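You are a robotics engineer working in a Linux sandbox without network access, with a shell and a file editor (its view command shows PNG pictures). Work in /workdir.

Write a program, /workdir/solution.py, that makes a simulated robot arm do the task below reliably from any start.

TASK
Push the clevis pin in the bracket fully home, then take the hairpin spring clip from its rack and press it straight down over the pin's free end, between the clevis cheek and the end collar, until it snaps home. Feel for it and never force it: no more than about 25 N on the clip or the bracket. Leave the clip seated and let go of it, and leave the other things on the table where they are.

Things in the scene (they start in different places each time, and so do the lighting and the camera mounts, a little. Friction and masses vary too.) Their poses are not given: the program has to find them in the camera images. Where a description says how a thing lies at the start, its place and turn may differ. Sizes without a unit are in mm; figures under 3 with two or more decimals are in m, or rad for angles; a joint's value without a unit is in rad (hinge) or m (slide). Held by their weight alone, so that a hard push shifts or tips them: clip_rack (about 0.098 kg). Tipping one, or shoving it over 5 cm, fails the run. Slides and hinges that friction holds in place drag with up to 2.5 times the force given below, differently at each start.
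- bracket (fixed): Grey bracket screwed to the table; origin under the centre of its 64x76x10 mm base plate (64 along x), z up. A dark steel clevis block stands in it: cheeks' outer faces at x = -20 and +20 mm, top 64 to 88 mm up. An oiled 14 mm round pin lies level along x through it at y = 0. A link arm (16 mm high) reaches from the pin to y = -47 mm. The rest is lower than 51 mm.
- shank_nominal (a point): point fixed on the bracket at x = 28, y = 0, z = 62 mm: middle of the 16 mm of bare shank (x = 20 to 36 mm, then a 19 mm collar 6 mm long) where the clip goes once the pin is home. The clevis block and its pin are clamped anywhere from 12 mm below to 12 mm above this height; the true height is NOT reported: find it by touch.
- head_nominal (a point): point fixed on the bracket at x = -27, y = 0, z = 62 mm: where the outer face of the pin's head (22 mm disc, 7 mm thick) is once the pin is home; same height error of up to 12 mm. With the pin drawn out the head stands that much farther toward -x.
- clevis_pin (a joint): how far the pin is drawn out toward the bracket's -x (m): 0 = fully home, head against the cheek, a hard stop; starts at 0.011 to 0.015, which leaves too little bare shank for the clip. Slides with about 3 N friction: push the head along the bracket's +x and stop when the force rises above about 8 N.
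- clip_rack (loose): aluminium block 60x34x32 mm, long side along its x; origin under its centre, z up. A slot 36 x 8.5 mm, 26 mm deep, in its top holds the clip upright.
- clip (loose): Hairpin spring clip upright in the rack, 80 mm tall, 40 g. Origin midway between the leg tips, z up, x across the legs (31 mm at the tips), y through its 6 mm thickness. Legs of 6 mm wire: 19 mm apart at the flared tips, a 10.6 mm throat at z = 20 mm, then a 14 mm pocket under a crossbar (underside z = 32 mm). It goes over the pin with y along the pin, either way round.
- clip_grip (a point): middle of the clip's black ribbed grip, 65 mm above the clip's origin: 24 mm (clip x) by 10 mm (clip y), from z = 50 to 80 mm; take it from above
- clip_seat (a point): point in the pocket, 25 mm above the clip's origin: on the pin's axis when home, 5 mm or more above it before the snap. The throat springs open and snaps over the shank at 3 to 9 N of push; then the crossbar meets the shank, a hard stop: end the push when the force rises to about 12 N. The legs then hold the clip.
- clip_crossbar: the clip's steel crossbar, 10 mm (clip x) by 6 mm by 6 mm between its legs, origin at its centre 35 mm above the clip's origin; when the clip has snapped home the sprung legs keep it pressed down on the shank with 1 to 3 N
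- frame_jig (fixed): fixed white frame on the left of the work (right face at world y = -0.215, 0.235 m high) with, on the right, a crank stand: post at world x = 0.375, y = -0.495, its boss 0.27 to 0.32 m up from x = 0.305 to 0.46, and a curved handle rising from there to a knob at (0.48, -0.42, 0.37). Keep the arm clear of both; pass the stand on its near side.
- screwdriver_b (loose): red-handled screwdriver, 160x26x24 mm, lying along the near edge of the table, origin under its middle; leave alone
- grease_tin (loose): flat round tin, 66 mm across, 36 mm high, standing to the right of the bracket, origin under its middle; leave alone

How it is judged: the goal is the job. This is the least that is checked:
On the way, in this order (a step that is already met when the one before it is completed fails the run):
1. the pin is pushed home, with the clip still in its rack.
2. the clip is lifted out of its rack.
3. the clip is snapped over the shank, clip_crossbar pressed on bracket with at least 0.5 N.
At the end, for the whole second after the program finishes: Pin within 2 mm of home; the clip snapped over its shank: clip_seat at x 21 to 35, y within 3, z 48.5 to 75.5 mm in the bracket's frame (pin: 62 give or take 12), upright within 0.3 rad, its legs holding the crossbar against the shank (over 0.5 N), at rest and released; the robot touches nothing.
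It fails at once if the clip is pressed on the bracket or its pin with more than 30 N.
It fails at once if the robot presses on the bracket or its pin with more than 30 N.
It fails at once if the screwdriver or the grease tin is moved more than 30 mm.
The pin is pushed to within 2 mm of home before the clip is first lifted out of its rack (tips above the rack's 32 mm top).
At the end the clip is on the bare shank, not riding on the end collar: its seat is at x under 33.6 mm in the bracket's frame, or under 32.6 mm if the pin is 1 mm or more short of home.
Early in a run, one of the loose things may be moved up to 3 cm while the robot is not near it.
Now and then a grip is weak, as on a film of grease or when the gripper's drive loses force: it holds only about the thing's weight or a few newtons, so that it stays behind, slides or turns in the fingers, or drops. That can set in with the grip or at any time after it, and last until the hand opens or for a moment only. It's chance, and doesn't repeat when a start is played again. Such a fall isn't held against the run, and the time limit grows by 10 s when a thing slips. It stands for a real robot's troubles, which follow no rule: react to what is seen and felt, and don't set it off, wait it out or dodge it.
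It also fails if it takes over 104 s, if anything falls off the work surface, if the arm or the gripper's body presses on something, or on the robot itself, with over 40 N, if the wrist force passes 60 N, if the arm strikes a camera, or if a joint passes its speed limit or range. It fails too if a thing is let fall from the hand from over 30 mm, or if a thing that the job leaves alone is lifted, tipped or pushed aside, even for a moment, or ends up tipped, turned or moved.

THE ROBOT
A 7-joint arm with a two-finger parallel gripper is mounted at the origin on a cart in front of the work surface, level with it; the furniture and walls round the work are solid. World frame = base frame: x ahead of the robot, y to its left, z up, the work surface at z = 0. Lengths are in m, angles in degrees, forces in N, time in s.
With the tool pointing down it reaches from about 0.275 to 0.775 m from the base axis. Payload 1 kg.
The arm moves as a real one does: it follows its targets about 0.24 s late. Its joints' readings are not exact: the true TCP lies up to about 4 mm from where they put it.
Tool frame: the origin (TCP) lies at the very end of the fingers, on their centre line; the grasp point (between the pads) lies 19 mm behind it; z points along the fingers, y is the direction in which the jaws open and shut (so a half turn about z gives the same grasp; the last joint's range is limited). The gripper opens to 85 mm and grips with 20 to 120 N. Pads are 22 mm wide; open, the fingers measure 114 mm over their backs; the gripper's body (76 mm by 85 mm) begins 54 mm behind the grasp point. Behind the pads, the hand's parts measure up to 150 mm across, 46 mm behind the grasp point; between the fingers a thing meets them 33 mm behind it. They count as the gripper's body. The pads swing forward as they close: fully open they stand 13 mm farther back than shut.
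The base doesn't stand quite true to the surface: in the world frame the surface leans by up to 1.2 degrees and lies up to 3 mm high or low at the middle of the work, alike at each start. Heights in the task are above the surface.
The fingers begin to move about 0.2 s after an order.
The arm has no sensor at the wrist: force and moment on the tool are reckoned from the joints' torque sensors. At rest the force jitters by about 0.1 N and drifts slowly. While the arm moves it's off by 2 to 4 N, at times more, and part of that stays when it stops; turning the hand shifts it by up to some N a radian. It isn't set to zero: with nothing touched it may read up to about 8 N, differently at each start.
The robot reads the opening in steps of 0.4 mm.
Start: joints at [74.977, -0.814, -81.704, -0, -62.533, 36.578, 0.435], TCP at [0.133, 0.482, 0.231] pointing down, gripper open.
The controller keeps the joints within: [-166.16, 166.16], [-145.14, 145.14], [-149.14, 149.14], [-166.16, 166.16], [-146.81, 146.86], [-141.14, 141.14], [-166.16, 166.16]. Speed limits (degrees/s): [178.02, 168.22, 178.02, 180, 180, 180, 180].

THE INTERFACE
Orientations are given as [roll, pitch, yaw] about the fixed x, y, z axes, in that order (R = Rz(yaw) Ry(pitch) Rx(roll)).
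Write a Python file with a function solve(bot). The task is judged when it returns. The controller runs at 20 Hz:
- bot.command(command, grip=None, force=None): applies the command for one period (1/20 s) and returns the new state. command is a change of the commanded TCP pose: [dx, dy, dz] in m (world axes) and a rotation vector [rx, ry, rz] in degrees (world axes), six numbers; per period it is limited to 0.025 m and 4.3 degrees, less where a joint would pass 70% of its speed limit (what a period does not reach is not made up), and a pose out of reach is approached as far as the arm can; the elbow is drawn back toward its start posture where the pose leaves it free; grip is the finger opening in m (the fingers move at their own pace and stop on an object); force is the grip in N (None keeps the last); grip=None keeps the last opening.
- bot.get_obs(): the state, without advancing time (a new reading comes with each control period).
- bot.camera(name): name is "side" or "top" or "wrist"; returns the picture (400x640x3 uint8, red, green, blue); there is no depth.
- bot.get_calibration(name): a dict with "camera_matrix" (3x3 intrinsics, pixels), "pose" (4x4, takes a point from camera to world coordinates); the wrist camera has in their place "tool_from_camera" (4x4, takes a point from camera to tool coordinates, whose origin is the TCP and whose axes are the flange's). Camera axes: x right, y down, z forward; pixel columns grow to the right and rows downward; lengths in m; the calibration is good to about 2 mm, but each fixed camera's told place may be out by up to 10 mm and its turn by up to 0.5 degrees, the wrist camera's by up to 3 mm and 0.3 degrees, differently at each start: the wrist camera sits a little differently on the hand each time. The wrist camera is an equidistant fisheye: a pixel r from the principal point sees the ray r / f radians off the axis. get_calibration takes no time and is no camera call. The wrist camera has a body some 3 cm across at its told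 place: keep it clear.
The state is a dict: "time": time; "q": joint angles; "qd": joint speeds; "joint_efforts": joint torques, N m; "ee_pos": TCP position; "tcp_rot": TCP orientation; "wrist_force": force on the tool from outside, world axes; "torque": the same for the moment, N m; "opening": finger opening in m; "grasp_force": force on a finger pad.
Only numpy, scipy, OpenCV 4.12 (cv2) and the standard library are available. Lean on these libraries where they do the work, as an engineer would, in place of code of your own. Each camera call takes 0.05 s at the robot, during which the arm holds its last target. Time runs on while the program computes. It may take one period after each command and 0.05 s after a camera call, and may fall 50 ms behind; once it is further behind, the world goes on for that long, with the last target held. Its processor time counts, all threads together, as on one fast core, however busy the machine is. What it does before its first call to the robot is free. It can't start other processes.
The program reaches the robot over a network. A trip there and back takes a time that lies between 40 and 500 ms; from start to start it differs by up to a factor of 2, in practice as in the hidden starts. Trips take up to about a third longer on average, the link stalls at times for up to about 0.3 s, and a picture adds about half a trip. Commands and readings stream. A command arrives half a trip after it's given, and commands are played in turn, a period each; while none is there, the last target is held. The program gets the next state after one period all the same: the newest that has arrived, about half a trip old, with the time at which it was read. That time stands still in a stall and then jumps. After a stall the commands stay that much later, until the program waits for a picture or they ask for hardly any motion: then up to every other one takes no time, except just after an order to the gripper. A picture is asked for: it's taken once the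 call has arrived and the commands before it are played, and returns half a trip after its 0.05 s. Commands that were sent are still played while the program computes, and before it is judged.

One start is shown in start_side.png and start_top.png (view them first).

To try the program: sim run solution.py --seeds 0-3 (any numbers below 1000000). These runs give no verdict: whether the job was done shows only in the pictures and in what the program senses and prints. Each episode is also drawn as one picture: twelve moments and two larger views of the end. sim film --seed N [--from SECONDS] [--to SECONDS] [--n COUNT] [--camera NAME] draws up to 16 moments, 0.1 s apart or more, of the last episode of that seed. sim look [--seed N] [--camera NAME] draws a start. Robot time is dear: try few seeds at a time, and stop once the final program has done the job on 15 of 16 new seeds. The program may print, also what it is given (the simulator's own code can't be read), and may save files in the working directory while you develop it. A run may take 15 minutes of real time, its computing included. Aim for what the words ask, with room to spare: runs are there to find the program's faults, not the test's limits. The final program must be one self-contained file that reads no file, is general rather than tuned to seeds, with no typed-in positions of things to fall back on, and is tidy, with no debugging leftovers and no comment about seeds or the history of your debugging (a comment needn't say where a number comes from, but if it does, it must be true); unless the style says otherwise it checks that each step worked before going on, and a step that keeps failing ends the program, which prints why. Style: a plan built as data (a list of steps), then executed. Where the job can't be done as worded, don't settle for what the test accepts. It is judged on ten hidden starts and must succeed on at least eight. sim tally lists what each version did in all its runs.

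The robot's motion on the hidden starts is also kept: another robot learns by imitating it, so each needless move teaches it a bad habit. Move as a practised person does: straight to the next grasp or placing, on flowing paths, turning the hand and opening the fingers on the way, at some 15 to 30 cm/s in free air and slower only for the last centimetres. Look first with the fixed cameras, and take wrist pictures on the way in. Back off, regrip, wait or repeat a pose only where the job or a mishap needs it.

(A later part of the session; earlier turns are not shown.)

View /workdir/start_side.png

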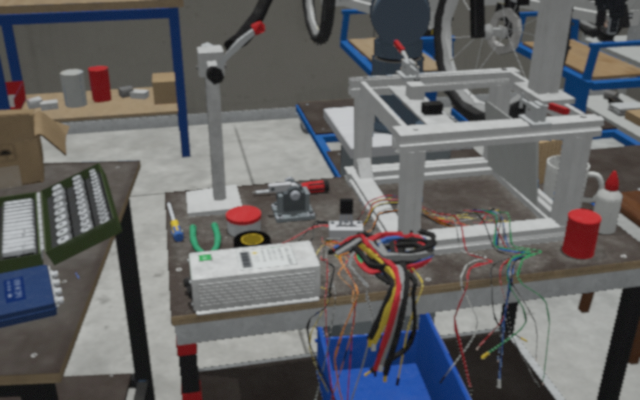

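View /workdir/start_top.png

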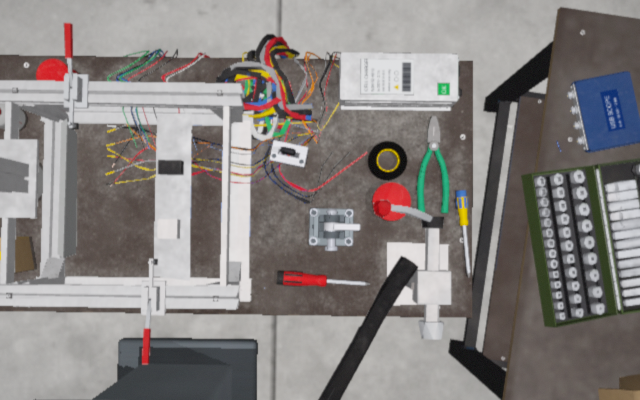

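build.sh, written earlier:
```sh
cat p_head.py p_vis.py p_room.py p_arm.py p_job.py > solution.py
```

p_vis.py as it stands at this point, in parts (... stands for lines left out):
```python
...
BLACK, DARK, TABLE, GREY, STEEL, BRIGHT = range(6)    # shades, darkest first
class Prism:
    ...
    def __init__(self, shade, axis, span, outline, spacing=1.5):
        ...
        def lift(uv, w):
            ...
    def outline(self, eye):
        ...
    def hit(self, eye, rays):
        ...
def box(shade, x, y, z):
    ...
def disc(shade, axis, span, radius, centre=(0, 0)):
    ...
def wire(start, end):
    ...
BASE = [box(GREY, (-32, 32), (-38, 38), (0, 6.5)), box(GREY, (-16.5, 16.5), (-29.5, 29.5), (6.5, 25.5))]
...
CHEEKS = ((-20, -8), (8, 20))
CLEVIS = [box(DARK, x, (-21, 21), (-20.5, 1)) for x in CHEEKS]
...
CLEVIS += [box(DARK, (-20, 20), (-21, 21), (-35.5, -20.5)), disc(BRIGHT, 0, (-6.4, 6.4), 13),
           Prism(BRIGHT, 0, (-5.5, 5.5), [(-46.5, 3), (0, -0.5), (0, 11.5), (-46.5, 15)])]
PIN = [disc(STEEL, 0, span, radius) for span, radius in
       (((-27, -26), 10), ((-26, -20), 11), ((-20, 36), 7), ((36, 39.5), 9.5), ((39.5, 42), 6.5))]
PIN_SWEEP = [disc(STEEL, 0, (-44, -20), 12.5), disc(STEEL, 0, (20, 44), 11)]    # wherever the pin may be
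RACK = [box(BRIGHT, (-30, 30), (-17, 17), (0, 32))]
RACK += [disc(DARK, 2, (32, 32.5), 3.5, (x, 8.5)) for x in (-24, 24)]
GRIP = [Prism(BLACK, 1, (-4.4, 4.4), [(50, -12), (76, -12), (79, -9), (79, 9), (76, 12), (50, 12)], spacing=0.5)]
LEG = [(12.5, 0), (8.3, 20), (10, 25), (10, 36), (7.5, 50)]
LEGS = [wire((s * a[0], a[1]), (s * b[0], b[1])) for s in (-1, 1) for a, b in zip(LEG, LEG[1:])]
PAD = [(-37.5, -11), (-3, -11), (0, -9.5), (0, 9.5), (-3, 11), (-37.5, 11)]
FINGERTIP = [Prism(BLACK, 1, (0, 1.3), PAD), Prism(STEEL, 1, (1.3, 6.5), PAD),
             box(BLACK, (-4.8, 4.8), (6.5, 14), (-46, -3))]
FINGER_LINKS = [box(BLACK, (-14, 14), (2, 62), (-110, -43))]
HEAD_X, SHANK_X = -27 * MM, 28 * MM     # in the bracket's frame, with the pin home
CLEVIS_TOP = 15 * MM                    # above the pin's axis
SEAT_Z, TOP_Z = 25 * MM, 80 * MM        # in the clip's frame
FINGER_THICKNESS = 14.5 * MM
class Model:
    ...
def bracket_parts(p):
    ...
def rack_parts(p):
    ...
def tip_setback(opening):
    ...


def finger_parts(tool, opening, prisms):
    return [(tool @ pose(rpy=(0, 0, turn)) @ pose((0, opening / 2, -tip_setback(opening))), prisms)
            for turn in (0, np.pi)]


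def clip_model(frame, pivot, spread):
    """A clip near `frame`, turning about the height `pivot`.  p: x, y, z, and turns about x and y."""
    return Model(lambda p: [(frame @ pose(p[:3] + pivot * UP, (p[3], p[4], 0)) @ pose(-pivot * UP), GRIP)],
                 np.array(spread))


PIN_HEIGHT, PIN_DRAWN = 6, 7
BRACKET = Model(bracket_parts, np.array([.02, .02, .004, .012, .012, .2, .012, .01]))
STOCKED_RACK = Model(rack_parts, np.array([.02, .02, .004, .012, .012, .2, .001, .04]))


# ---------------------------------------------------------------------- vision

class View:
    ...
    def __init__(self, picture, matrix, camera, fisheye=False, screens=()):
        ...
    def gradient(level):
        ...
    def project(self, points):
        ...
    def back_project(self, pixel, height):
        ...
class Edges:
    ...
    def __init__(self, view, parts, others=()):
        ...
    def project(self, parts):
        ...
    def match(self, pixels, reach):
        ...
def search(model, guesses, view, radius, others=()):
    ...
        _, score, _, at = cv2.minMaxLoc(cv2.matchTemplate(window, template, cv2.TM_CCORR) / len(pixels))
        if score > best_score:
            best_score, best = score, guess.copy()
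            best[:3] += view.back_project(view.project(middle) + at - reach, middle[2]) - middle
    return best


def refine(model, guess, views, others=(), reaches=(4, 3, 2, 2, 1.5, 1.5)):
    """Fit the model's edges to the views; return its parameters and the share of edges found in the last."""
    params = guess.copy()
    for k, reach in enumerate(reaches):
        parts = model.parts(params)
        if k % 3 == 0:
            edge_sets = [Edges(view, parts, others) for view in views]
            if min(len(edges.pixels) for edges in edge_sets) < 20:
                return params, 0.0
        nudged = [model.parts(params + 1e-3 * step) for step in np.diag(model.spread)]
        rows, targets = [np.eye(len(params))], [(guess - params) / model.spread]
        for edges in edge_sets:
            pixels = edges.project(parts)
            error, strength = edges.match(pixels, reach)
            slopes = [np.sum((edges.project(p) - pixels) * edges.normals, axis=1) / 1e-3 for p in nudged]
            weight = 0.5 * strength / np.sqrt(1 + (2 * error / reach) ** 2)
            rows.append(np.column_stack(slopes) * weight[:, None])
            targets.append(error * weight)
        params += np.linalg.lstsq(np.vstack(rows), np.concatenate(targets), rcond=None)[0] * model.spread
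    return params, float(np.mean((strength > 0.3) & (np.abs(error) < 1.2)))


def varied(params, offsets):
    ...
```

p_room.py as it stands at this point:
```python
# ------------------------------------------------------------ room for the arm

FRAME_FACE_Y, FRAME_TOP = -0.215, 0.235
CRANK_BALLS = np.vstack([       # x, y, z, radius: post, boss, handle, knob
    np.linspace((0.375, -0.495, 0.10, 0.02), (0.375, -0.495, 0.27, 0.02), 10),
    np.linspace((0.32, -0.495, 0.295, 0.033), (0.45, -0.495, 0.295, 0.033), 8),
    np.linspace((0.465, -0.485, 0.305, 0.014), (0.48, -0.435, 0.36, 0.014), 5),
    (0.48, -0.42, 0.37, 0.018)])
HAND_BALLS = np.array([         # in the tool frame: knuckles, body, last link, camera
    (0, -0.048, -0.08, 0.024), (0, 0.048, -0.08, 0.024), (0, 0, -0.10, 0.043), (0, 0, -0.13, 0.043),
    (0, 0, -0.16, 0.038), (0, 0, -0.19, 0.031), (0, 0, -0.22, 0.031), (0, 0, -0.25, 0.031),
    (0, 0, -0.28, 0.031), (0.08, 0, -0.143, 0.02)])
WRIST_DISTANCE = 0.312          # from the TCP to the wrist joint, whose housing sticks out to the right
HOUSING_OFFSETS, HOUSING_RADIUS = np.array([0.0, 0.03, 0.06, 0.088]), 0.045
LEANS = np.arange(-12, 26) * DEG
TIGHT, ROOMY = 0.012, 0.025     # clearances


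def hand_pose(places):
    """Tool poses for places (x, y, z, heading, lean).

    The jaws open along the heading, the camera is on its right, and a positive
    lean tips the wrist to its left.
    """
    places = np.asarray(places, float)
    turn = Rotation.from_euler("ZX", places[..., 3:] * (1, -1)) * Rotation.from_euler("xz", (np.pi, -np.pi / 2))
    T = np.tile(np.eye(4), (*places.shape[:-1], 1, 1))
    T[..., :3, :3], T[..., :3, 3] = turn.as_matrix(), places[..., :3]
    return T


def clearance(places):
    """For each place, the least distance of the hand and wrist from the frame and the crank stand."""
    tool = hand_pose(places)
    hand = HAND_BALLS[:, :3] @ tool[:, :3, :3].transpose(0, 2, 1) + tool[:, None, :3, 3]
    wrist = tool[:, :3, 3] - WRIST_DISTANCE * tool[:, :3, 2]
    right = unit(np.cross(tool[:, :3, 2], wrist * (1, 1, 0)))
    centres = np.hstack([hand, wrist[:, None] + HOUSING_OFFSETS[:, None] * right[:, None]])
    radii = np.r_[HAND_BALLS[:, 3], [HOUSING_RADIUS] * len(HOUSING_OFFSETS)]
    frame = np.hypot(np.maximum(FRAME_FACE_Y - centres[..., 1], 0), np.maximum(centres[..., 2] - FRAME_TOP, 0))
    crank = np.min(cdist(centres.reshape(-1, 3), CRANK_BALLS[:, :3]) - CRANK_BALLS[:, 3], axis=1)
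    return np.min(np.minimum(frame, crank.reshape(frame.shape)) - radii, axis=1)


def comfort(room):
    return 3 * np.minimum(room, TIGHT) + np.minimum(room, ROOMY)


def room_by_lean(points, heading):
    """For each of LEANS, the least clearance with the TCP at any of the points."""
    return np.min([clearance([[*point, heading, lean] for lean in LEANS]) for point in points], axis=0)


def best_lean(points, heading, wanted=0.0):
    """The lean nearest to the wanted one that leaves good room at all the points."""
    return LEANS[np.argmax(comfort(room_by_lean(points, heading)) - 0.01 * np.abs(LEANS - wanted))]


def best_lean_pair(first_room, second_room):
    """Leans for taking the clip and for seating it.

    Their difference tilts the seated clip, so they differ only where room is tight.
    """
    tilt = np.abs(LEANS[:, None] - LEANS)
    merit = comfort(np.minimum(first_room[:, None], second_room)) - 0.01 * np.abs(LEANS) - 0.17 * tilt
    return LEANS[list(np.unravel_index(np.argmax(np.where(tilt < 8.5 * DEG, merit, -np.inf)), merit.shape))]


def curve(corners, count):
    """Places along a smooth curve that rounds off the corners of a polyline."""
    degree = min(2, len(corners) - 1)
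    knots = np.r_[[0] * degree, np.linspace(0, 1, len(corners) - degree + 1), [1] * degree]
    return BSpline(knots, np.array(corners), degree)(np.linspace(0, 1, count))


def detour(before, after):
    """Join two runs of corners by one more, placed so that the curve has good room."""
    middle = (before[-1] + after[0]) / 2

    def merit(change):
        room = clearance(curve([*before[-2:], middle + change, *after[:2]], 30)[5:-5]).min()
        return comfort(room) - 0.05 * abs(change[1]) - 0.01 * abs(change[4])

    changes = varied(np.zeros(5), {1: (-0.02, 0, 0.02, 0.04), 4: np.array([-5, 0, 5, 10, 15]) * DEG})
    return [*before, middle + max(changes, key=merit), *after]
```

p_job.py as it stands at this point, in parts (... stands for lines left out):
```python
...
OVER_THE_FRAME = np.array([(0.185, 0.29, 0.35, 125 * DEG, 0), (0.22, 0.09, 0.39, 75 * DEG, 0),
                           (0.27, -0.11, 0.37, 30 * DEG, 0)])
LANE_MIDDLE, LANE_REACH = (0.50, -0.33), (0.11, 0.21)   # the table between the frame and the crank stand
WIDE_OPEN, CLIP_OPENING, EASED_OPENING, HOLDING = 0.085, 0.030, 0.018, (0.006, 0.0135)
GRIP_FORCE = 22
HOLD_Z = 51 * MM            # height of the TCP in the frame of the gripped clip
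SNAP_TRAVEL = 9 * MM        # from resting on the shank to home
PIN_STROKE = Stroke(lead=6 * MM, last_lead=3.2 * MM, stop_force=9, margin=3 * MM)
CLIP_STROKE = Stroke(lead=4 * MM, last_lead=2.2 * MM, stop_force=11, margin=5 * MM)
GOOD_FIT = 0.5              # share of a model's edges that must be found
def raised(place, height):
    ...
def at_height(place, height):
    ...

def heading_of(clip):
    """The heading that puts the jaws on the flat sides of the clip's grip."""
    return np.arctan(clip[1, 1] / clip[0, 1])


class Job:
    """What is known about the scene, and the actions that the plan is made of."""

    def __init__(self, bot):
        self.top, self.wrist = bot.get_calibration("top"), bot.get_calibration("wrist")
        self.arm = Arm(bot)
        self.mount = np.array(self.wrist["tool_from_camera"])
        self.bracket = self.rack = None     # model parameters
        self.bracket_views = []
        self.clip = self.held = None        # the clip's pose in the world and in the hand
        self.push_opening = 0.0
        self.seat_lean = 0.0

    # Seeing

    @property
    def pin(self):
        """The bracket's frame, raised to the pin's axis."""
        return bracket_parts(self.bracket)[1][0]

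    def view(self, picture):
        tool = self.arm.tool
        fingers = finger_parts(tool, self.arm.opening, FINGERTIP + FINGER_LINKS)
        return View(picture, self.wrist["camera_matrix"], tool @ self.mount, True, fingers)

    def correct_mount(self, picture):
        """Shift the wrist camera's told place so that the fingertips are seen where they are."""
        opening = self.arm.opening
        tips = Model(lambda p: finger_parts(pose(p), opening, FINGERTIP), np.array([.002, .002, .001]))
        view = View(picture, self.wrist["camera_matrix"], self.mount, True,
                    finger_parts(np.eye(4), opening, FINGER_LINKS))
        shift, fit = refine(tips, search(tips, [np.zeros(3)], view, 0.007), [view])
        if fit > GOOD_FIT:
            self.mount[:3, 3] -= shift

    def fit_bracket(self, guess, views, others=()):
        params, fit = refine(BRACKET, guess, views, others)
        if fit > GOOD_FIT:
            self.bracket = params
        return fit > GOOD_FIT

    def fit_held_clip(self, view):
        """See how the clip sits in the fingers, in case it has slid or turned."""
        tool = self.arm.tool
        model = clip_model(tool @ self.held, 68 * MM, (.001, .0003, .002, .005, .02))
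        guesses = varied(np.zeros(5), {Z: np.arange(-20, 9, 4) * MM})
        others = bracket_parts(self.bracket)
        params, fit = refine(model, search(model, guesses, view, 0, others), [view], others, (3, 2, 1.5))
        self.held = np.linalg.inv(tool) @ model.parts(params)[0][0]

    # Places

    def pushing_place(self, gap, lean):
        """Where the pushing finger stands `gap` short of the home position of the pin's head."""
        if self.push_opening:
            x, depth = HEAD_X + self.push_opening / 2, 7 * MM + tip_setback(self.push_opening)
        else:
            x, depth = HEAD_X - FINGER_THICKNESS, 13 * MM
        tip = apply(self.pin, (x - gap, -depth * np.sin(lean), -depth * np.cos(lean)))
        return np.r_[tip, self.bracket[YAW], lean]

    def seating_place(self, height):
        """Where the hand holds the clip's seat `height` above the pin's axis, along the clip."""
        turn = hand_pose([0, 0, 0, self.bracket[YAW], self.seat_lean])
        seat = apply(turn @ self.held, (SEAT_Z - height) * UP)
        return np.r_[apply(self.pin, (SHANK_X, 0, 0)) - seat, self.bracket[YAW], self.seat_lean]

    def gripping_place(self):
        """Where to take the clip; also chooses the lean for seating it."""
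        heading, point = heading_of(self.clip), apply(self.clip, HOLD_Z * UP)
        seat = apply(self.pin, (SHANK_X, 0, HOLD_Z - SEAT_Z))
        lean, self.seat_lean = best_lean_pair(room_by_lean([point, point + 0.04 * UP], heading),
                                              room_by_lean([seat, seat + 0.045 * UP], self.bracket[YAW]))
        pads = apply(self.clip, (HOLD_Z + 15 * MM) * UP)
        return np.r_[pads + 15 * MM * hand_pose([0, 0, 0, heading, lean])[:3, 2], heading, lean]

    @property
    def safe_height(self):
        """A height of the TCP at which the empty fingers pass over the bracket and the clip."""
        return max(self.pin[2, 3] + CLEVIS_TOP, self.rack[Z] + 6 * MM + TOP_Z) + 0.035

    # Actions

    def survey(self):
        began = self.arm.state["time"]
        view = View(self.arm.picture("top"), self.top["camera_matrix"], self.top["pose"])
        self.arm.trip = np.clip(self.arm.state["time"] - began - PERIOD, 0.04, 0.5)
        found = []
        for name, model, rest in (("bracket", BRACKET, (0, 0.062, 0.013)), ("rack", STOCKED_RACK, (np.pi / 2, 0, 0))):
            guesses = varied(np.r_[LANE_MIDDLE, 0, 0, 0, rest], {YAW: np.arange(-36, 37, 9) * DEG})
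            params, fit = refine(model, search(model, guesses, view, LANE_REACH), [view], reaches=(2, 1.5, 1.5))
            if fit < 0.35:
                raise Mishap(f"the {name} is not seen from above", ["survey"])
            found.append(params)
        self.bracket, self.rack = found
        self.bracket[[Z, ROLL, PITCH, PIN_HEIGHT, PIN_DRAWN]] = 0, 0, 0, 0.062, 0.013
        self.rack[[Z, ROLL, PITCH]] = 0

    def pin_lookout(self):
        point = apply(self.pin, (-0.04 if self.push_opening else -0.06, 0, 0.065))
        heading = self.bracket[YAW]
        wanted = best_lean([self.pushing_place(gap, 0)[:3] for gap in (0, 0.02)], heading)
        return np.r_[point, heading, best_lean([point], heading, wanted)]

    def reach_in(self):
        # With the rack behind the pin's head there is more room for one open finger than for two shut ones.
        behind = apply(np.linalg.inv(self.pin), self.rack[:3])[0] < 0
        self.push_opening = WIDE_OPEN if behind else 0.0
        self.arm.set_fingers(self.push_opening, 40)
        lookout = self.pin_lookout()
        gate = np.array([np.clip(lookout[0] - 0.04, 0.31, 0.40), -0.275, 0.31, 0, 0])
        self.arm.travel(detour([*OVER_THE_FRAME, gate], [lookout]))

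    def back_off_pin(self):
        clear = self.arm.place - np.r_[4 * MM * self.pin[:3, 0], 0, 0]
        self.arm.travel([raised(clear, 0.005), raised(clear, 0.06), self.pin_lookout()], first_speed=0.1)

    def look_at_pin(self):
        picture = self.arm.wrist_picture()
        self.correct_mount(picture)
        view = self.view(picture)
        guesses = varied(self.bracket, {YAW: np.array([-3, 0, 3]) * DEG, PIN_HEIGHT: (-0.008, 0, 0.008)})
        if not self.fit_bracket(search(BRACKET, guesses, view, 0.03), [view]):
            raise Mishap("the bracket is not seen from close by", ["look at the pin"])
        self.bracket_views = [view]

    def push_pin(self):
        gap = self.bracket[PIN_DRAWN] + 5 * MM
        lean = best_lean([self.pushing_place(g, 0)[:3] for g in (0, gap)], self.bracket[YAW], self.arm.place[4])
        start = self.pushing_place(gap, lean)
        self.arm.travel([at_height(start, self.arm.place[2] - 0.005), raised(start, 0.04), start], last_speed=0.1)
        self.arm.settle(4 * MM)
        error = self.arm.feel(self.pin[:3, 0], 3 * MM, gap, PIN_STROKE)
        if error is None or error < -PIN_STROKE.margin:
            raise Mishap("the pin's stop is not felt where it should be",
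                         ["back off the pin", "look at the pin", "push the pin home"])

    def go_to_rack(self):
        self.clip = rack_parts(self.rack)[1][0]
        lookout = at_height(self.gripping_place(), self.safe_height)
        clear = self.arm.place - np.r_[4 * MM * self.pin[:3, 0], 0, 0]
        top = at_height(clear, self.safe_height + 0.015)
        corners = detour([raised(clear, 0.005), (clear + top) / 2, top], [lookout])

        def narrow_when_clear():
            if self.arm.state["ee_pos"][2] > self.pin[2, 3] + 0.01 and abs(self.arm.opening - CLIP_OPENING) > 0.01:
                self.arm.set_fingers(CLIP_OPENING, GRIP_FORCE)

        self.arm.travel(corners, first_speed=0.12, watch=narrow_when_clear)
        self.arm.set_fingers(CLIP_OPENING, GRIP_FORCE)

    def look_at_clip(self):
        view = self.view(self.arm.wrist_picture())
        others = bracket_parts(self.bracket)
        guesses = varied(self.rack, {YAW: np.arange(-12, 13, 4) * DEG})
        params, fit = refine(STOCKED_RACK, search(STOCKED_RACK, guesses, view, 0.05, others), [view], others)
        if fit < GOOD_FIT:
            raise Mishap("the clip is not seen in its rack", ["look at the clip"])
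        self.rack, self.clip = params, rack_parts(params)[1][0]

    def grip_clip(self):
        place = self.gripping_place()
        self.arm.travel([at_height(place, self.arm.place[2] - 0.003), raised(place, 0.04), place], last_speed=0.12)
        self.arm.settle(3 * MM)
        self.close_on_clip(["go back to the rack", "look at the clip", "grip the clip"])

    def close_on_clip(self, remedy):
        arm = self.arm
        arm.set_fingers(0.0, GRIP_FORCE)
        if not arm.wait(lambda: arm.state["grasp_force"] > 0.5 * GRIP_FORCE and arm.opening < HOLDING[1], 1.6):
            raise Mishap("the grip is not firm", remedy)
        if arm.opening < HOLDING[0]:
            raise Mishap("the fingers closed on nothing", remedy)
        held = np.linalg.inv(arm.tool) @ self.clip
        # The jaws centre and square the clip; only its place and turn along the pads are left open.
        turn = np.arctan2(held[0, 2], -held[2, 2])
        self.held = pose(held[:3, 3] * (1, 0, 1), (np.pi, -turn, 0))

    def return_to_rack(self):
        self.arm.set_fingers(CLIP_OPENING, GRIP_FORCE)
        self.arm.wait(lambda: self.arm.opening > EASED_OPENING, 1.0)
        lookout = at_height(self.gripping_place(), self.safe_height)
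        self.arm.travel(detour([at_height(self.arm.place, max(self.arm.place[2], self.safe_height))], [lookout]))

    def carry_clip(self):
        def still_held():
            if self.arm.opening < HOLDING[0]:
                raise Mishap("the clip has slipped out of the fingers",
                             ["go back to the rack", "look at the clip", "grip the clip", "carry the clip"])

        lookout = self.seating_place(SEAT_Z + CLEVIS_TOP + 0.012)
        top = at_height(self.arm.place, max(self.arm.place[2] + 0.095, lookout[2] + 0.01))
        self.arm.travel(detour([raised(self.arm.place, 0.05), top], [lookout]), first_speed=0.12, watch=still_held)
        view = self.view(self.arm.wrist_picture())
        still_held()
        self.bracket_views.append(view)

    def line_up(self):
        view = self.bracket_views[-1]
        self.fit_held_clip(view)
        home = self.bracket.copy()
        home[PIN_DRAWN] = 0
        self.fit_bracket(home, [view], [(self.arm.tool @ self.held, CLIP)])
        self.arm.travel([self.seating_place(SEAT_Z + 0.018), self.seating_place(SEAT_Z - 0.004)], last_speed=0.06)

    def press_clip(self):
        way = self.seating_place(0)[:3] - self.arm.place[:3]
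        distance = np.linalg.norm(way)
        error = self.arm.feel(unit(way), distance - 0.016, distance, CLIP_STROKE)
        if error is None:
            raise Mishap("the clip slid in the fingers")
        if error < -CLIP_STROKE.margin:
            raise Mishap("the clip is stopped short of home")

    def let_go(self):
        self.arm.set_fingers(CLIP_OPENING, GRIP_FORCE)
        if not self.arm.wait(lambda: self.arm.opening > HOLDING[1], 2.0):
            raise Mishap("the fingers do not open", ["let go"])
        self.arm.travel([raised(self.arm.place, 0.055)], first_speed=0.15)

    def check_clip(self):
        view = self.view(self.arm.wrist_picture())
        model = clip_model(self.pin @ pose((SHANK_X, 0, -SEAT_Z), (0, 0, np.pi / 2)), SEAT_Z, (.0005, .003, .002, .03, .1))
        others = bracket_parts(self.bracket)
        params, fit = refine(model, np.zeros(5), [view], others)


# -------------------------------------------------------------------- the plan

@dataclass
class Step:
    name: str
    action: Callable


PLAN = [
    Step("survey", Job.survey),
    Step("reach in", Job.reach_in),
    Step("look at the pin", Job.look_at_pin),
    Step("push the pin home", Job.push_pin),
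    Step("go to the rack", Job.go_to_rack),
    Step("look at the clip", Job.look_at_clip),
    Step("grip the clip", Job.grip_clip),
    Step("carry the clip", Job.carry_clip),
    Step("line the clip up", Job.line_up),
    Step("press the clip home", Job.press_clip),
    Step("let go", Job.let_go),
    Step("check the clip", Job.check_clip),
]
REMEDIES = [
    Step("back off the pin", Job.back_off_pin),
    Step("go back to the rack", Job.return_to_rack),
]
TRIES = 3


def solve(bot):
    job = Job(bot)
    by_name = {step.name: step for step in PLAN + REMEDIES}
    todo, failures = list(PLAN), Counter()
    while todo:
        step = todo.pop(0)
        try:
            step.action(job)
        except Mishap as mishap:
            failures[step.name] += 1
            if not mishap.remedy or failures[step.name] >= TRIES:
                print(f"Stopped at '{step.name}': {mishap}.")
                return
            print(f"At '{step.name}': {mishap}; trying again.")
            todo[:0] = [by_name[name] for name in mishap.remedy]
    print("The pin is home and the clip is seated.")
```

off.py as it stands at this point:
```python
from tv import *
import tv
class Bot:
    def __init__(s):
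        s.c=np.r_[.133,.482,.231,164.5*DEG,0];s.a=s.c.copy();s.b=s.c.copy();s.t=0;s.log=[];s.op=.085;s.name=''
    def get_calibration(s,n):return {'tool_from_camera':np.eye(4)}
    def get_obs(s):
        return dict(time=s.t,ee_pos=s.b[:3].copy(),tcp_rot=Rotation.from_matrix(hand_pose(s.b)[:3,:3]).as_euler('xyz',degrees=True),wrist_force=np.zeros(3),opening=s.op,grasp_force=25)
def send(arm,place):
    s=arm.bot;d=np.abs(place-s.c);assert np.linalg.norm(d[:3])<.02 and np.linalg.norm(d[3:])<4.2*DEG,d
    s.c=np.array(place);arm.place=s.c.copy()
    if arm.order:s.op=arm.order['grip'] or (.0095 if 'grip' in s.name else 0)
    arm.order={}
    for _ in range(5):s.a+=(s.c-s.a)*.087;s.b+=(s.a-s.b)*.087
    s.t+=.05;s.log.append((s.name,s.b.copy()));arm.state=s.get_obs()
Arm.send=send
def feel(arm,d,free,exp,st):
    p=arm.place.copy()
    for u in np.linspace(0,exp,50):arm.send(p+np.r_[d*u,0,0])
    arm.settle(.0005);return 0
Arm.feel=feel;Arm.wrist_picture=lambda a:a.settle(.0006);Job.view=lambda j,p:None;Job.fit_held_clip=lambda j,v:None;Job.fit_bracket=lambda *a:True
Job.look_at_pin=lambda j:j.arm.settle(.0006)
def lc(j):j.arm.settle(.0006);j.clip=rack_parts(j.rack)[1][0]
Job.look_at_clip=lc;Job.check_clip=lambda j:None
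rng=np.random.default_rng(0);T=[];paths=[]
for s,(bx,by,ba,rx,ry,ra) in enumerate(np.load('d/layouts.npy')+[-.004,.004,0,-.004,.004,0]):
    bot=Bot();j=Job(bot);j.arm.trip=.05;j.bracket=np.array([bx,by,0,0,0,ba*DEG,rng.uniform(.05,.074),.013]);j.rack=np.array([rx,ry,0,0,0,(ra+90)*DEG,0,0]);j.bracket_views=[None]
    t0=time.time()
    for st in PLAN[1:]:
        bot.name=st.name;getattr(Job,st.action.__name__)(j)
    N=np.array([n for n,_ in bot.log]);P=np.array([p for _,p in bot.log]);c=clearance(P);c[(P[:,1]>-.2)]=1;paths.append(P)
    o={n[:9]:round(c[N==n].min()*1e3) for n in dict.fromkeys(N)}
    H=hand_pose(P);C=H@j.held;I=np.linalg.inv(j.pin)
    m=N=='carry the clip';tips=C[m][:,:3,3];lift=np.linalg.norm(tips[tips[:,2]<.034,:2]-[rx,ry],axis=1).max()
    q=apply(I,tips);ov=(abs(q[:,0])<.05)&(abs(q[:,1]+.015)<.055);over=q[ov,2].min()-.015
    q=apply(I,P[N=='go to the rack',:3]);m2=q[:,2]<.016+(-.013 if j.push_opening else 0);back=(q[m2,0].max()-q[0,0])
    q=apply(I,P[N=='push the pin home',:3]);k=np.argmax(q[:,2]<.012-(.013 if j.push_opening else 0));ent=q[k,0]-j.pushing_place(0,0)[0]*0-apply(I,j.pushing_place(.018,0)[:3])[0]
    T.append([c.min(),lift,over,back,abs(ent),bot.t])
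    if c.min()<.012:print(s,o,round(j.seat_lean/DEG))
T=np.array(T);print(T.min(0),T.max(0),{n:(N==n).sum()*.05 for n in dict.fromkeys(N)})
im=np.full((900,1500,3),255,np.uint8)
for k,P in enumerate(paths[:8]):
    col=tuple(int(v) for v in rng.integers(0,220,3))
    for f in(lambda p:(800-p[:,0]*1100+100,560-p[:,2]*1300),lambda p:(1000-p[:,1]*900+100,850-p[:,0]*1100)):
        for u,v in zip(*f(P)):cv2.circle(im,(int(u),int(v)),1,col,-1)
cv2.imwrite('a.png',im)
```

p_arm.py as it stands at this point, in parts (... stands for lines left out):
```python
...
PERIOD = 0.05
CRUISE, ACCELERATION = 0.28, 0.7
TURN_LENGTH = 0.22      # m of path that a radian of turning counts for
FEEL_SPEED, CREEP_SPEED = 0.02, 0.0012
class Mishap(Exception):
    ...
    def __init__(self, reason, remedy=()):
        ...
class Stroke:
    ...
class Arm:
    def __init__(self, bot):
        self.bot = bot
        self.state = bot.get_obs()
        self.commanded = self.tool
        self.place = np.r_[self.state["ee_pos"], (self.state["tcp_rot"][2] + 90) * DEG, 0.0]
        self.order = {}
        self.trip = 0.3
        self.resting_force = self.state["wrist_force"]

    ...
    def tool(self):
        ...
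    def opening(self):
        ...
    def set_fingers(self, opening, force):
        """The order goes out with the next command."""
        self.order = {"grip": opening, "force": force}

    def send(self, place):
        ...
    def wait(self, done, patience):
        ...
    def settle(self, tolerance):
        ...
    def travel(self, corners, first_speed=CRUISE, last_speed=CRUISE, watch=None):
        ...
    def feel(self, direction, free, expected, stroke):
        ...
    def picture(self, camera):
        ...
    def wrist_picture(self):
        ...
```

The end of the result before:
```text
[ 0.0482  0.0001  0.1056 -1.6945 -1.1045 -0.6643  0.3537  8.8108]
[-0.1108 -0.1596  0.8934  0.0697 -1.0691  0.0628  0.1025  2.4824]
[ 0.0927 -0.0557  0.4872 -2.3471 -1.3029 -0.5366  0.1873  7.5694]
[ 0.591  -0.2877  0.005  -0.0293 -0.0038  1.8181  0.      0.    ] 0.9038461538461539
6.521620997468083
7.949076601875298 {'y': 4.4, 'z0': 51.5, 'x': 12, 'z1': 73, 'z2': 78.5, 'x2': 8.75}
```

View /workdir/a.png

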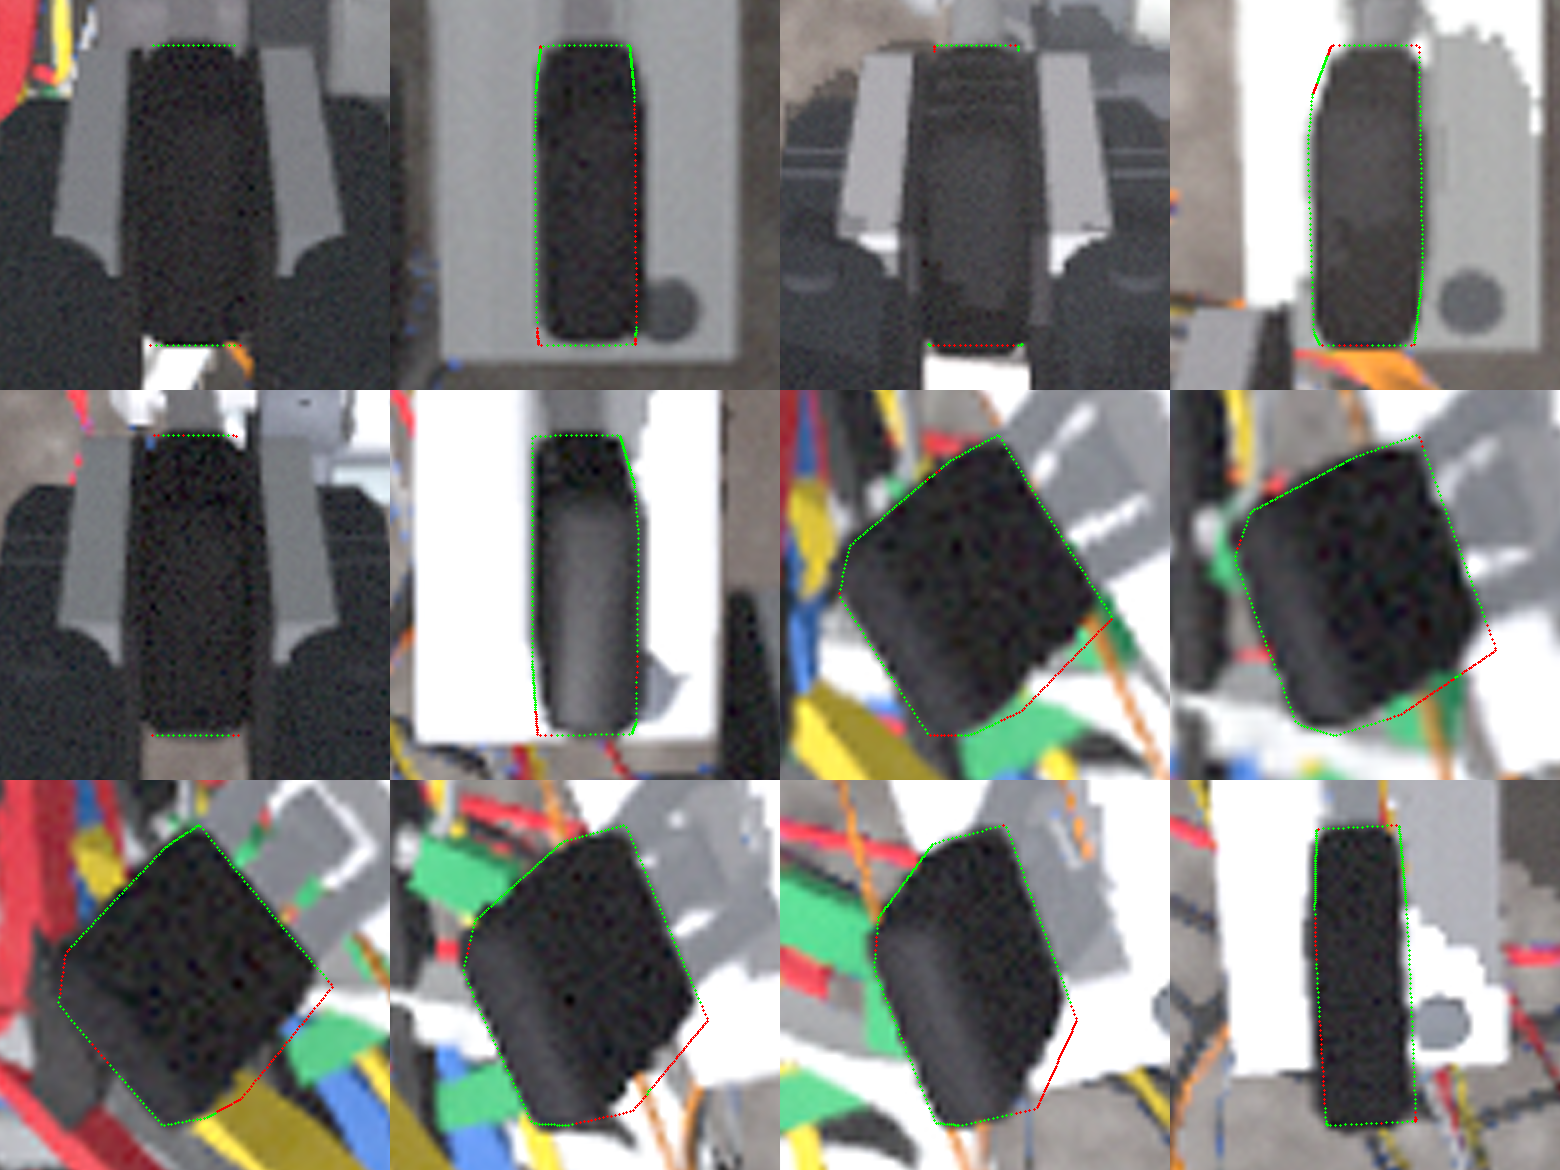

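```bash
cd /workdir; python3 - <<'E'
s=open('p_vis.py').read()
a=s.index('def wire');b=s.index('BASE = [')
s=s[:a]+s[b:]
a=s.index('GRIP = [Prism');b=s.index('PAD = [')
s=s[:a]+'''GRIP_OUTLINE = [(51, -12), (74, -12), (78.5, -9), (78.5, 9), (74, 12), (51, 12)]
GRIP = [Prism(BLACK, 1, (-4.5, 4.5), GRIP_OUTLINE)]
FINE_GRIP = [Prism(BLACK, 1, (-4.5, 4.5), GRIP_OUTLINE, spacing=0.4)]
CLIP_HULL = [box(STEEL, (-15, 15), (-4, 4), (0, 80))]
'''+s[b:]
a=s.index('def clip_model');b=s.index('PIN_HEIGHT, PIN_DRAWN')
s=s[:a]+s[b:]
s=s.replace("def refine(model, guess, views, others=(), reaches=(4, 3, 2, 2, 1.5, 1.5))","def refine(model, guess, views, others=(), reaches=(4, 3, 2, 2, 1.5, 1.5))")
s+='''def find_clip(view, frame, pivot, spread, offsets):
    """Fit the clip's black grip near the pose `frame`.

    The parameters are shifts along x, y, z and turns about x, y at the height
    `pivot`.  Returns the clip's pose, the parameters and the share of edges found.
    """
    def parts(p):
        return [(frame @ pose(p[:3] + pivot * UP, (p[ROLL], p[PITCH], 0)) @ pose(-pivot * UP), FINE_GRIP)]

    model = Model(parts, np.array(spread))
    params, fit = refine(model, search(model, varied(np.zeros(5), offsets), view, 0), [view], reaches=(3, 2, 1.5))
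    return parts(params)[0][0], params, fit


'''
open('p_vis.py','w').write(s)
s=open('p_room.py').read()
a=s.index('def best_lean_pair');b=s.index('def curve')
s=s[:a]+'''def best_lean_pair(first_room, second_room):
    """Leans for taking the clip and for seating it.

    Their difference tilts the seated clip, so they differ only where room is tight.
    """
    tilt = np.abs(LEANS[:, None] - LEANS)
    merit = comfort(np.minimum(first_room[:, None], second_room)) - 0.01 * np.abs(LEANS) - 0.17 * tilt
    return LEANS[list(np.unravel_index(np.argmax(np.where(tilt < 8.5 * DEG, merit, -np.inf)), merit.shape))]


'''+s[b:]
open('p_room.py','w').write(s)
E
cat > p_job.py <<'E'
# --------------------------------------------------------------------- the job

# Over the frame, close to the base so as to miss the lever that hangs from the frame's column.
OVER_THE_FRAME = np.array([(0.185, 0.29, 0.35, 125 * DEG, 0), (0.22, 0.09, 0.39, 75 * DEG, 0),
                           (0.27, -0.11, 0.37, 30 * DEG, 0)])
LANE_MIDDLE, LANE_REACH = (0.50, -0.33), (0.11, 0.21)   # the table between the frame and the crank stand
WIDE_OPEN, CLIP_OPENING, EASED_OPENING = 0.085, 0.030, 0.020
HOLDING = (0.006, 0.0135)   # openings with the clip between the pads
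GRIP_FORCE = 22
HOLD_Z = 51 * MM            # height of the TCP in the frame of the gripped clip
PADS_Z = 66 * MM            # and of the middle of the pads' hold
SNAP_TRAVEL = 9 * MM        # from resting on the shank to home
PIN_STROKE = Stroke(lead=6 * MM, last_lead=3.2 * MM, stop_force=9, margin=3 * MM)
CLIP_STROKE = Stroke(lead=4 * MM, last_lead=2.2 * MM, stop_force=11, margin=5 * MM)
SECOND_STROKE = Stroke(lead=2.4 * MM, last_lead=2.2 * MM, stop_force=12, margin=8 * MM)
GOOD_FIT = 0.45             # share of a model's edges that must be found

PUSH_AGAIN = ["back off the pin", "look at the pin", "push the pin home"]
GRIP_AGAIN = ["go back to the rack", "look at the clip", "grip the clip"]
FETCH_AGAIN = GRIP_AGAIN + ["carry the clip"]
AIM_AGAIN = ["lift the clip off", "line the clip up", "press the clip home"]
PRESS_AGAIN = ["take a fresh grip", "press once more"]


def raised(place, height):
    return place + (0, 0, height, 0, 0)


def at_height(place, height):
    return raised(place, height - place[Z])


class Job:
    """What is known about the scene, and the actions that the plan is made of."""

    def __init__(self, bot):
        self.top, self.wrist = bot.get_calibration("top"), bot.get_calibration("wrist")
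        self.arm = Arm(bot)
        self.mount = np.array(self.wrist["tool_from_camera"])
        self.bracket = self.rack = None             # model parameters
        self.first_view = self.last_view = None     # of the bracket, before and after the push
        self.clip = self.held = None                # the clip's pose in the world and in the hand
        self.push_opening = 0.0
        self.seat_tilt = 0.0                        # of the clip, about the pin

    # Seeing

    @property
    def pin(self):
        """The bracket's frame, raised to the pin's axis."""
        return bracket_parts(self.bracket)[1][0]

    @property
    def seated_clip(self):
        return self.pin @ pose((SHANK_X, 0, 0), (0, self.seat_tilt, -np.pi / 2)) @ pose(-SEAT_Z * UP)

    def view(self, picture):
        tool = self.arm.tool
        fingers = finger_parts(tool, self.arm.opening, FINGERTIP + FINGER_LINKS)
        return View(picture, self.wrist["camera_matrix"], tool @ self.mount, True, fingers)

    def correct_mount(self, picture):
        """Shift the wrist camera's told place so that the fingertips are seen where they are."""
        opening = self.arm.opening
        tips = Model(lambda p: finger_parts(pose(p), opening, FINGERTIP), np.array([.002, .002, .001]))
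        view = View(picture, self.wrist["camera_matrix"], self.mount, True,
                    finger_parts(np.eye(4), opening, FINGER_LINKS))
        shift, fit = refine(tips, search(tips, [np.zeros(3)], view, 0.007), [view])
        if fit > GOOD_FIT:
            self.mount[:3, 3] -= shift

    def check_hold(self, view):
        """Follow the clip if it has slid or turned in the fingers."""
        tool = self.arm.tool
        clip, change, fit = find_clip(view, tool @ self.held, PADS_Z, (.001, .0001, .002, .002, .03),
                                      {Z: np.arange(-21, 10, 3) * MM, PITCH: (-0.1, 0, 0.1)})
        if fit > GOOD_FIT and (abs(change[Z]) > 4 * MM or abs(change[PITCH]) > 0.08):
            print("The clip has shifted in the fingers; allowing for it.")
            self.held = np.linalg.inv(tool) @ clip

    # Places

    @property
    def safe_height(self):
        """A height of the TCP at which the empty fingers pass over the bracket and the clip."""
        return max(self.pin[2, 3] + CLEVIS_TOP, self.rack[Z] + 6 * MM + TOP_Z) + 0.035

    def pushing_place(self, gap, lean):
        """Where the pushing finger stands `gap` short of the home position of the pin's head."""
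        if self.push_opening:
            x, depth = HEAD_X + self.push_opening / 2, 7 * MM + tip_setback(self.push_opening)
        else:
            x, depth = HEAD_X - FINGER_THICKNESS, 13 * MM
        tip = apply(self.pin, (x - gap, -depth * np.sin(lean), -depth * np.cos(lean)))
        return np.r_[tip, self.bracket[YAW], lean]

    def pin_lookout(self):
        point = apply(self.pin, (-0.04 if self.push_opening else -0.06, 0, 0.065))
        heading = self.bracket[YAW]
        wanted = best_lean([self.pushing_place(gap, 0)[:3] for gap in (0, 0.02)], heading)
        return np.r_[point, heading, best_lean([point], heading, wanted)]

    def clear_of_pin(self):
        return raised(self.arm.place - np.r_[4 * MM * self.pin[:3, 0], 0, 0], 0.005)

    def holding_place(self, clip, lean):
        heading = np.arctan(clip[1, 1] / clip[0, 1])    # jaws on the flat sides of the grip
        along = hand_pose([0, 0, 0, heading, lean])[:3, 2]
        return np.r_[apply(clip, PADS_Z * UP) + (PADS_Z - HOLD_Z) * along, heading, lean]

    def gripping_place(self):
        """Where to take the clip, with a lean that also leaves room for seating it."""
        place = self.holding_place(self.clip, 0)
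        seat = apply(self.pin, (SHANK_X, 0, HOLD_Z - SEAT_Z))
        lean, seat_lean = best_lean_pair(room_by_lean([place[:3], place[:3] + 0.04 * UP], place[3]),
                                         room_by_lean([seat, seat + 0.045 * UP], self.bracket[YAW]))
        self.seat_tilt = lean - seat_lean
        return self.holding_place(self.clip, lean)

    def seating_place(self, height):
        """Where the hand holds the clip `height` short of home."""
        tool = self.seated_clip @ pose(height * UP) @ np.linalg.inv(self.held)
        return np.r_[tool[:3, 3], self.bracket[YAW], np.arcsin(tool[2, 0])]

    def seat_lookout(self):
        return self.seating_place(SEAT_Z + CLEVIS_TOP + 0.012)

    # Actions on the pin

    def survey(self):
        began = self.arm.state["time"]
        view = View(self.arm.picture("top"), self.top["camera_matrix"], self.top["pose"])
        self.arm.trip = np.clip(self.arm.state["time"] - began - PERIOD, 0.04, 0.5)

        def find(name, model, rest):
            nominal = np.r_[LANE_MIDDLE, 0, 0, 0, rest]
            guess = search(model, varied(nominal, {YAW: np.arange(-36, 37, 9) * DEG}), view, LANE_REACH)
            params, fit = refine(model, guess, [view], reaches=(2, 1.5, 1.5))
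            if fit < 0.3:
                raise Mishap(f"the {name} is not seen from above", ["survey"])
            nominal[[X, Y, YAW]] = params[[X, Y, YAW]]
            return nominal

        self.bracket = find("bracket", BRACKET, (0, 0.062, 0.013))
        self.rack = find("rack", STOCKED_RACK, (np.pi / 2, 0, 0))

    def reach_in(self):
        # With the rack behind the pin's head there is more room for one open finger than for two shut ones.
        behind = apply(np.linalg.inv(self.pin), self.rack[:3])[X] < 0
        self.push_opening = WIDE_OPEN if behind else 0.0
        self.arm.set_fingers(self.push_opening, 40)
        lookout = self.pin_lookout()
        gate = np.array([np.clip(lookout[X] - 0.04, 0.31, 0.40), -0.275, 0.31, 0, 0])
        self.arm.travel(detour([*OVER_THE_FRAME, gate], [lookout]))

    def look_at_pin(self):
        picture = self.arm.wrist_picture()
        self.correct_mount(picture)
        view = self.view(picture)
        guesses = varied(self.bracket, {YAW: np.array([-3, 0, 3]) * DEG, PIN_HEIGHT: (-0.008, 0, 0.008)})
        params, fit = refine(BRACKET, search(BRACKET, guesses, view, 0.03), [view])
        if fit < GOOD_FIT:
            raise Mishap("the bracket is not seen from close by", ["look at the pin"])
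        self.bracket, self.first_view = params, view
        view.screens.append((self.pin, PIN_SWEEP))

    def push_pin(self):
        gap = max(self.bracket[PIN_DRAWN], 0.0) + 5 * MM
        lean = best_lean([self.pushing_place(g, 0)[:3] for g in (0, gap)], self.bracket[YAW], self.arm.place[4])
        start = self.pushing_place(gap, lean)
        self.arm.travel([at_height(start, self.arm.place[Z] - 0.005), raised(start, 0.04), start], last_speed=0.1)
        self.arm.settle(4 * MM)
        error = self.arm.feel(self.pin[:3, 0], 3 * MM, gap, PIN_STROKE)
        if error is None or error < -PIN_STROKE.margin:
            raise Mishap("the pin's stop is not felt where it should be", PUSH_AGAIN)
        self.bracket[PIN_DRAWN] = 0.0

    def back_off_pin(self):
        clear = self.clear_of_pin()
        self.arm.travel([clear, raised(clear, 0.06), self.pin_lookout()], first_speed=0.1)

    # Actions on the clip

    def go_to_rack(self):
        self.clip = rack_parts(self.rack)[1][0]
        lookout = at_height(self.gripping_place(), self.safe_height)
        clear = self.clear_of_pin()
        top = at_height(clear, self.safe_height + 0.015)
        corners = detour([clear, (clear + top) / 2, top], [lookout])

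        def set_fingers_once_clear():
            if self.arm.place[Z] > self.pin[2, 3] + 0.04:
                self.arm.set_fingers(CLIP_OPENING, GRIP_FORCE)

        self.arm.travel(corners, first_speed=0.12, watch=set_fingers_once_clear)

    def look_at_clip(self):
        view = self.view(self.arm.wrist_picture())
        others = bracket_parts(self.bracket)
        guesses = varied(self.rack, {YAW: np.arange(-12, 13, 4) * DEG})
        self.rack, fit = refine(STOCKED_RACK, search(STOCKED_RACK, guesses, view, 0.05, others), [view], others)
        if fit < GOOD_FIT:
            self.rack = guesses[len(guesses) // 2]
            raise Mishap("the rack is not seen from close by", ["look at the clip"])
        self.clip = rack_parts(self.rack)[1][0]
        spread = (.001, .0005, .001, .03, .03)
        if find_clip(view, self.clip, 0, spread, {X: (0,)})[2] < 0.6:
            leans = np.arange(-0.12, 0.13, 0.04)
            self.clip, _, fit = find_clip(view, self.clip, 0, spread, {ROLL: leans, PITCH: leans})
            if fit < 0.6:
                raise Mishap("the clip is not in its rack")

    def close_on_clip(self, remedy):
        arm = self.arm
        arm.set_fingers(0.0, GRIP_FORCE)
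        firm = arm.wait(lambda: arm.state["grasp_force"] > 0.5 * GRIP_FORCE and arm.opening < HOLDING[1], 1.8)
        if arm.opening < HOLDING[0]:
            raise Mishap("the fingers closed on nothing", remedy)
        if not firm:
            raise Mishap("the grip is not firm", remedy)
        # The jaws centre and square the clip; only its place and turn along the pads are left open.
        held = np.linalg.inv(arm.tool) @ self.clip
        self.held = pose(held[:3, 3] * (1, 0, 1), (np.pi, -np.arctan2(held[0, 2], -held[2, 2]), 0))

    def open_fingers(self, opening):
        self.arm.set_fingers(opening, GRIP_FORCE)
        if not self.arm.wait(lambda: self.arm.opening > HOLDING[1], 2.0):
            raise Mishap("the fingers do not open")

    def grip_clip(self):
        place = self.gripping_place()
        self.arm.travel([at_height(place, self.arm.place[Z] - 0.003), raised(place, 0.04), place], last_speed=0.12)
        self.arm.settle(4 * MM)
        self.close_on_clip(GRIP_AGAIN)

    def return_to_rack(self):
        self.open_fingers(CLIP_OPENING)
        lookout = at_height(self.gripping_place(), self.safe_height)
        self.arm.travel([at_height(self.arm.place, max(self.arm.place[Z], self.safe_height) + 0.003), lookout])

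    def still_held(self):
        if self.arm.opening < HOLDING[0]:
            raise Mishap("the clip has slipped out of the fingers", FETCH_AGAIN)

    def carry_clip(self):
        lookout = self.seat_lookout()
        top = at_height(self.arm.place, max(self.arm.place[Z] + 0.095, lookout[Z] + 0.01))
        self.arm.travel(detour([raised(self.arm.place, 0.05), top], [lookout]),
                        first_speed=0.12, watch=self.still_held)
        self.last_view = self.view(self.arm.wrist_picture())
        self.still_held()

    def lift_clip_off(self):
        self.arm.travel([self.seat_lookout()], first_speed=0.03)
        self.last_view = self.view(self.arm.wrist_picture())

    def line_up(self):
        view = self.last_view
        self.check_hold(view)
        view.screens.append((self.arm.tool @ self.held, CLIP_HULL))
        params, fit = refine(BRACKET, self.bracket, [self.first_view, view])
        if fit < GOOD_FIT:
            raise Mishap("the bracket is not seen under the clip", AIM_AGAIN[:2])
        self.bracket = params
        if params[PIN_DRAWN] > 2.5 * MM:
            raise Mishap("the pin is not home")
        self.arm.travel([self.seating_place(SEAT_Z + 0.018), self.seating_place(SEAT_Z - 0.004)], last_speed=0.06)

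    def press(self, stroke, short_of_home=0.0):
        way = self.seating_place(short_of_home)[:3] - self.arm.place[:3]
        distance = np.linalg.norm(way)
        error = self.arm.feel(unit(way), distance - 0.016, distance, stroke)
        if self.arm.opening < HOLDING[0]:
            raise Mishap("the clip has slipped out of the fingers", PRESS_AGAIN)
        if error is None:
            raise Mishap("the clip slides in the fingers", PRESS_AGAIN)
        if error < -stroke.margin:
            raise Mishap("the clip is stopped short of home", AIM_AGAIN)

    def press_clip(self):
        self.press(CLIP_STROKE)

    def regrip_on_pin(self):
        """Open just enough to slide up the standing clip, which the pads keep from falling, and grip again."""
        self.open_fingers(EASED_OPENING)
        self.clip = self.seated_clip @ pose(SNAP_TRAVEL * UP)
        self.arm.travel([self.holding_place(self.clip, self.arm.place[4])])
        self.arm.settle(2 * MM)
        self.arm.resting_force = self.arm.state["wrist_force"]
        self.close_on_clip(PRESS_AGAIN[:1])

    def press_once_more(self):
        """The clip may be anywhere from resting on the shank to home already."""
        self.press(SECOND_STROKE, 3 * MM)

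    def let_go(self):
        self.open_fingers(CLIP_OPENING)
        self.arm.travel([raised(self.arm.place, 0.055)], first_speed=0.15)

    def check_clip(self):
        view = self.view(self.arm.wrist_picture())
        _, change, fit = find_clip(view, self.seated_clip, SEAT_Z, (.0005, .002, .002, .03, .05),
                                   {Y: np.arange(-4, 5, 2) * MM, PITCH: np.arange(-0.3, 0.31, 0.075)})
        if fit < GOOD_FIT:
            raise Mishap("the clip is not seen on the shank")
        if abs(change[PITCH] + self.seat_tilt) > 0.25 or abs(change[Y]) > 5 * MM:
            raise Mishap("the clip does not stand upright on the bare shank")


# -------------------------------------------------------------------- the plan

@dataclass
class Step:
    name: str
    action: Callable


PLAN = [
    Step("survey", Job.survey),
    Step("reach in", Job.reach_in),
    Step("look at the pin", Job.look_at_pin),
    Step("push the pin home", Job.push_pin),
    Step("go to the rack", Job.go_to_rack),
    Step("look at the clip", Job.look_at_clip),
    Step("grip the clip", Job.grip_clip),
    Step("carry the clip", Job.carry_clip),
    Step("line the clip up", Job.line_up),
    Step("press the clip home", Job.press_clip),
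    Step("let go", Job.let_go),
    Step("check the clip", Job.check_clip),
]
REMEDIES = [
    Step("back off the pin", Job.back_off_pin),
    Step("go back to the rack", Job.return_to_rack),
    Step("lift the clip off", Job.lift_clip_off),
    Step("take a fresh grip", Job.regrip_on_pin),
    Step("press once more", Job.press_once_more),
]
TRIES = 3


def solve(bot):
    job = Job(bot)
    by_name = {step.name: step for step in PLAN + REMEDIES}
    todo, failures = list(PLAN), Counter()
    while todo:
        step = todo.pop(0)
        try:
            step.action(job)
        except Mishap as mishap:
            failures[step.name] += 1
            if not mishap.remedy or failures[step.name] >= TRIES:
                print(f"Stopped at '{step.name}': {mishap}.")
                return
            print(f"At '{step.name}': {mishap}; trying again.")
            todo[:0] = [by_name[name] for name in mishap.remedy]
    print("The pin is home and the clip is seated.")
E
python3 - <<'E'
s=open('p_arm.py').read()
s=s.replace('''        """The order goes out with the next command."""
        self.order = {"grip": opening, "force": force}
''','''        """A new order goes out with the next command."""
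        if (opening, force) != self.fingers:
            self.fingers, self.order = (opening, force), {"grip": opening, "force": force}
''').replace("        self.order = {}\n        self.trip","        self.fingers, self.order = None, {}\n        self.trip")
open('p_arm.py','w').write(s)
s=open('off.py').read()
s=s.replace("Job.view=lambda j,p:None;Job.fit_held_clip=lambda j,v:None;Job.fit_bracket=lambda *a:True","import types;Job.view=lambda j,p:types.SimpleNamespace(screens=[]);Job.check_hold=lambda j,v:None;tv.refine=lambda m,g,*a:(g,1)").replace("round(j.seat_lean/DEG)","round(j.seat_tilt/DEG),round(j.arm.place[4]/DEG)")
open('off.py','w').write(s)
E
sh build.sh; python3 off.py; mkdir -p d/old; mv d/run_* d/old
```

```text
8 {'reach in': 42, 'look at t': 14, 'push the ': 41, 'go to the': 18, 'grip the ': 12, 'carry the': 12, 'line the ': 32, 'press the': 30, 'let go': 30} 0 1
22 {'reach in': 26, 'look at t': 37, 'push the ': 25, 'go to the': 25, 'grip the ': 12, 'carry the': 12, 'line the ': 24, 'press the': 19, 'let go': 19} 6 3
47 {'reach in': 26, 'look at t': 31, 'push the ': 23, 'go to the': 25, 'grip the ': 9, 'carry the': 9, 'line the ': 25, 'press the': 20, 'let go': 20} 7 10
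63 {'reach in': 34, 'look at t': 12, 'push the ': 31, 'go to the': 21, 'grip the ': 11, 'carry the': 11, 'line the ': 28, 'press the': 14, 'let go': 13} -7 8
74 {'reach in': 28, 'look at t': 29, 'push the ': 25, 'go to the': 25, 'grip the ': 11, 'carry the': 11, 'line the ': 17, 'press the': 15, 'let go': 15} 1 3
[ 0.0085  0.      0.0118  0.      0.     17.5   ] [ 0.03    0.      0.0122  0.      0.0003 18.65  ] {np.str_('reach in'): np.float64(5.15), np.str_('look at the pin'): np.float64(0.45), np.str_('push the pin home'): np.float64(3.85), np.str_('go to the rack'): np.float64(1.55), np.str_('look at the clip'): np.float64(0.4), np.str_('grip the clip'): np.float64(0.9), np.str_('carry the clip'): np.float64(2.0), np.str_('line the clip up'): np.float64(0.65), np.str_('press the clip home'): np.float64(2.6500000000000004), np.str_('let go'): np.float64(0.65)}
```

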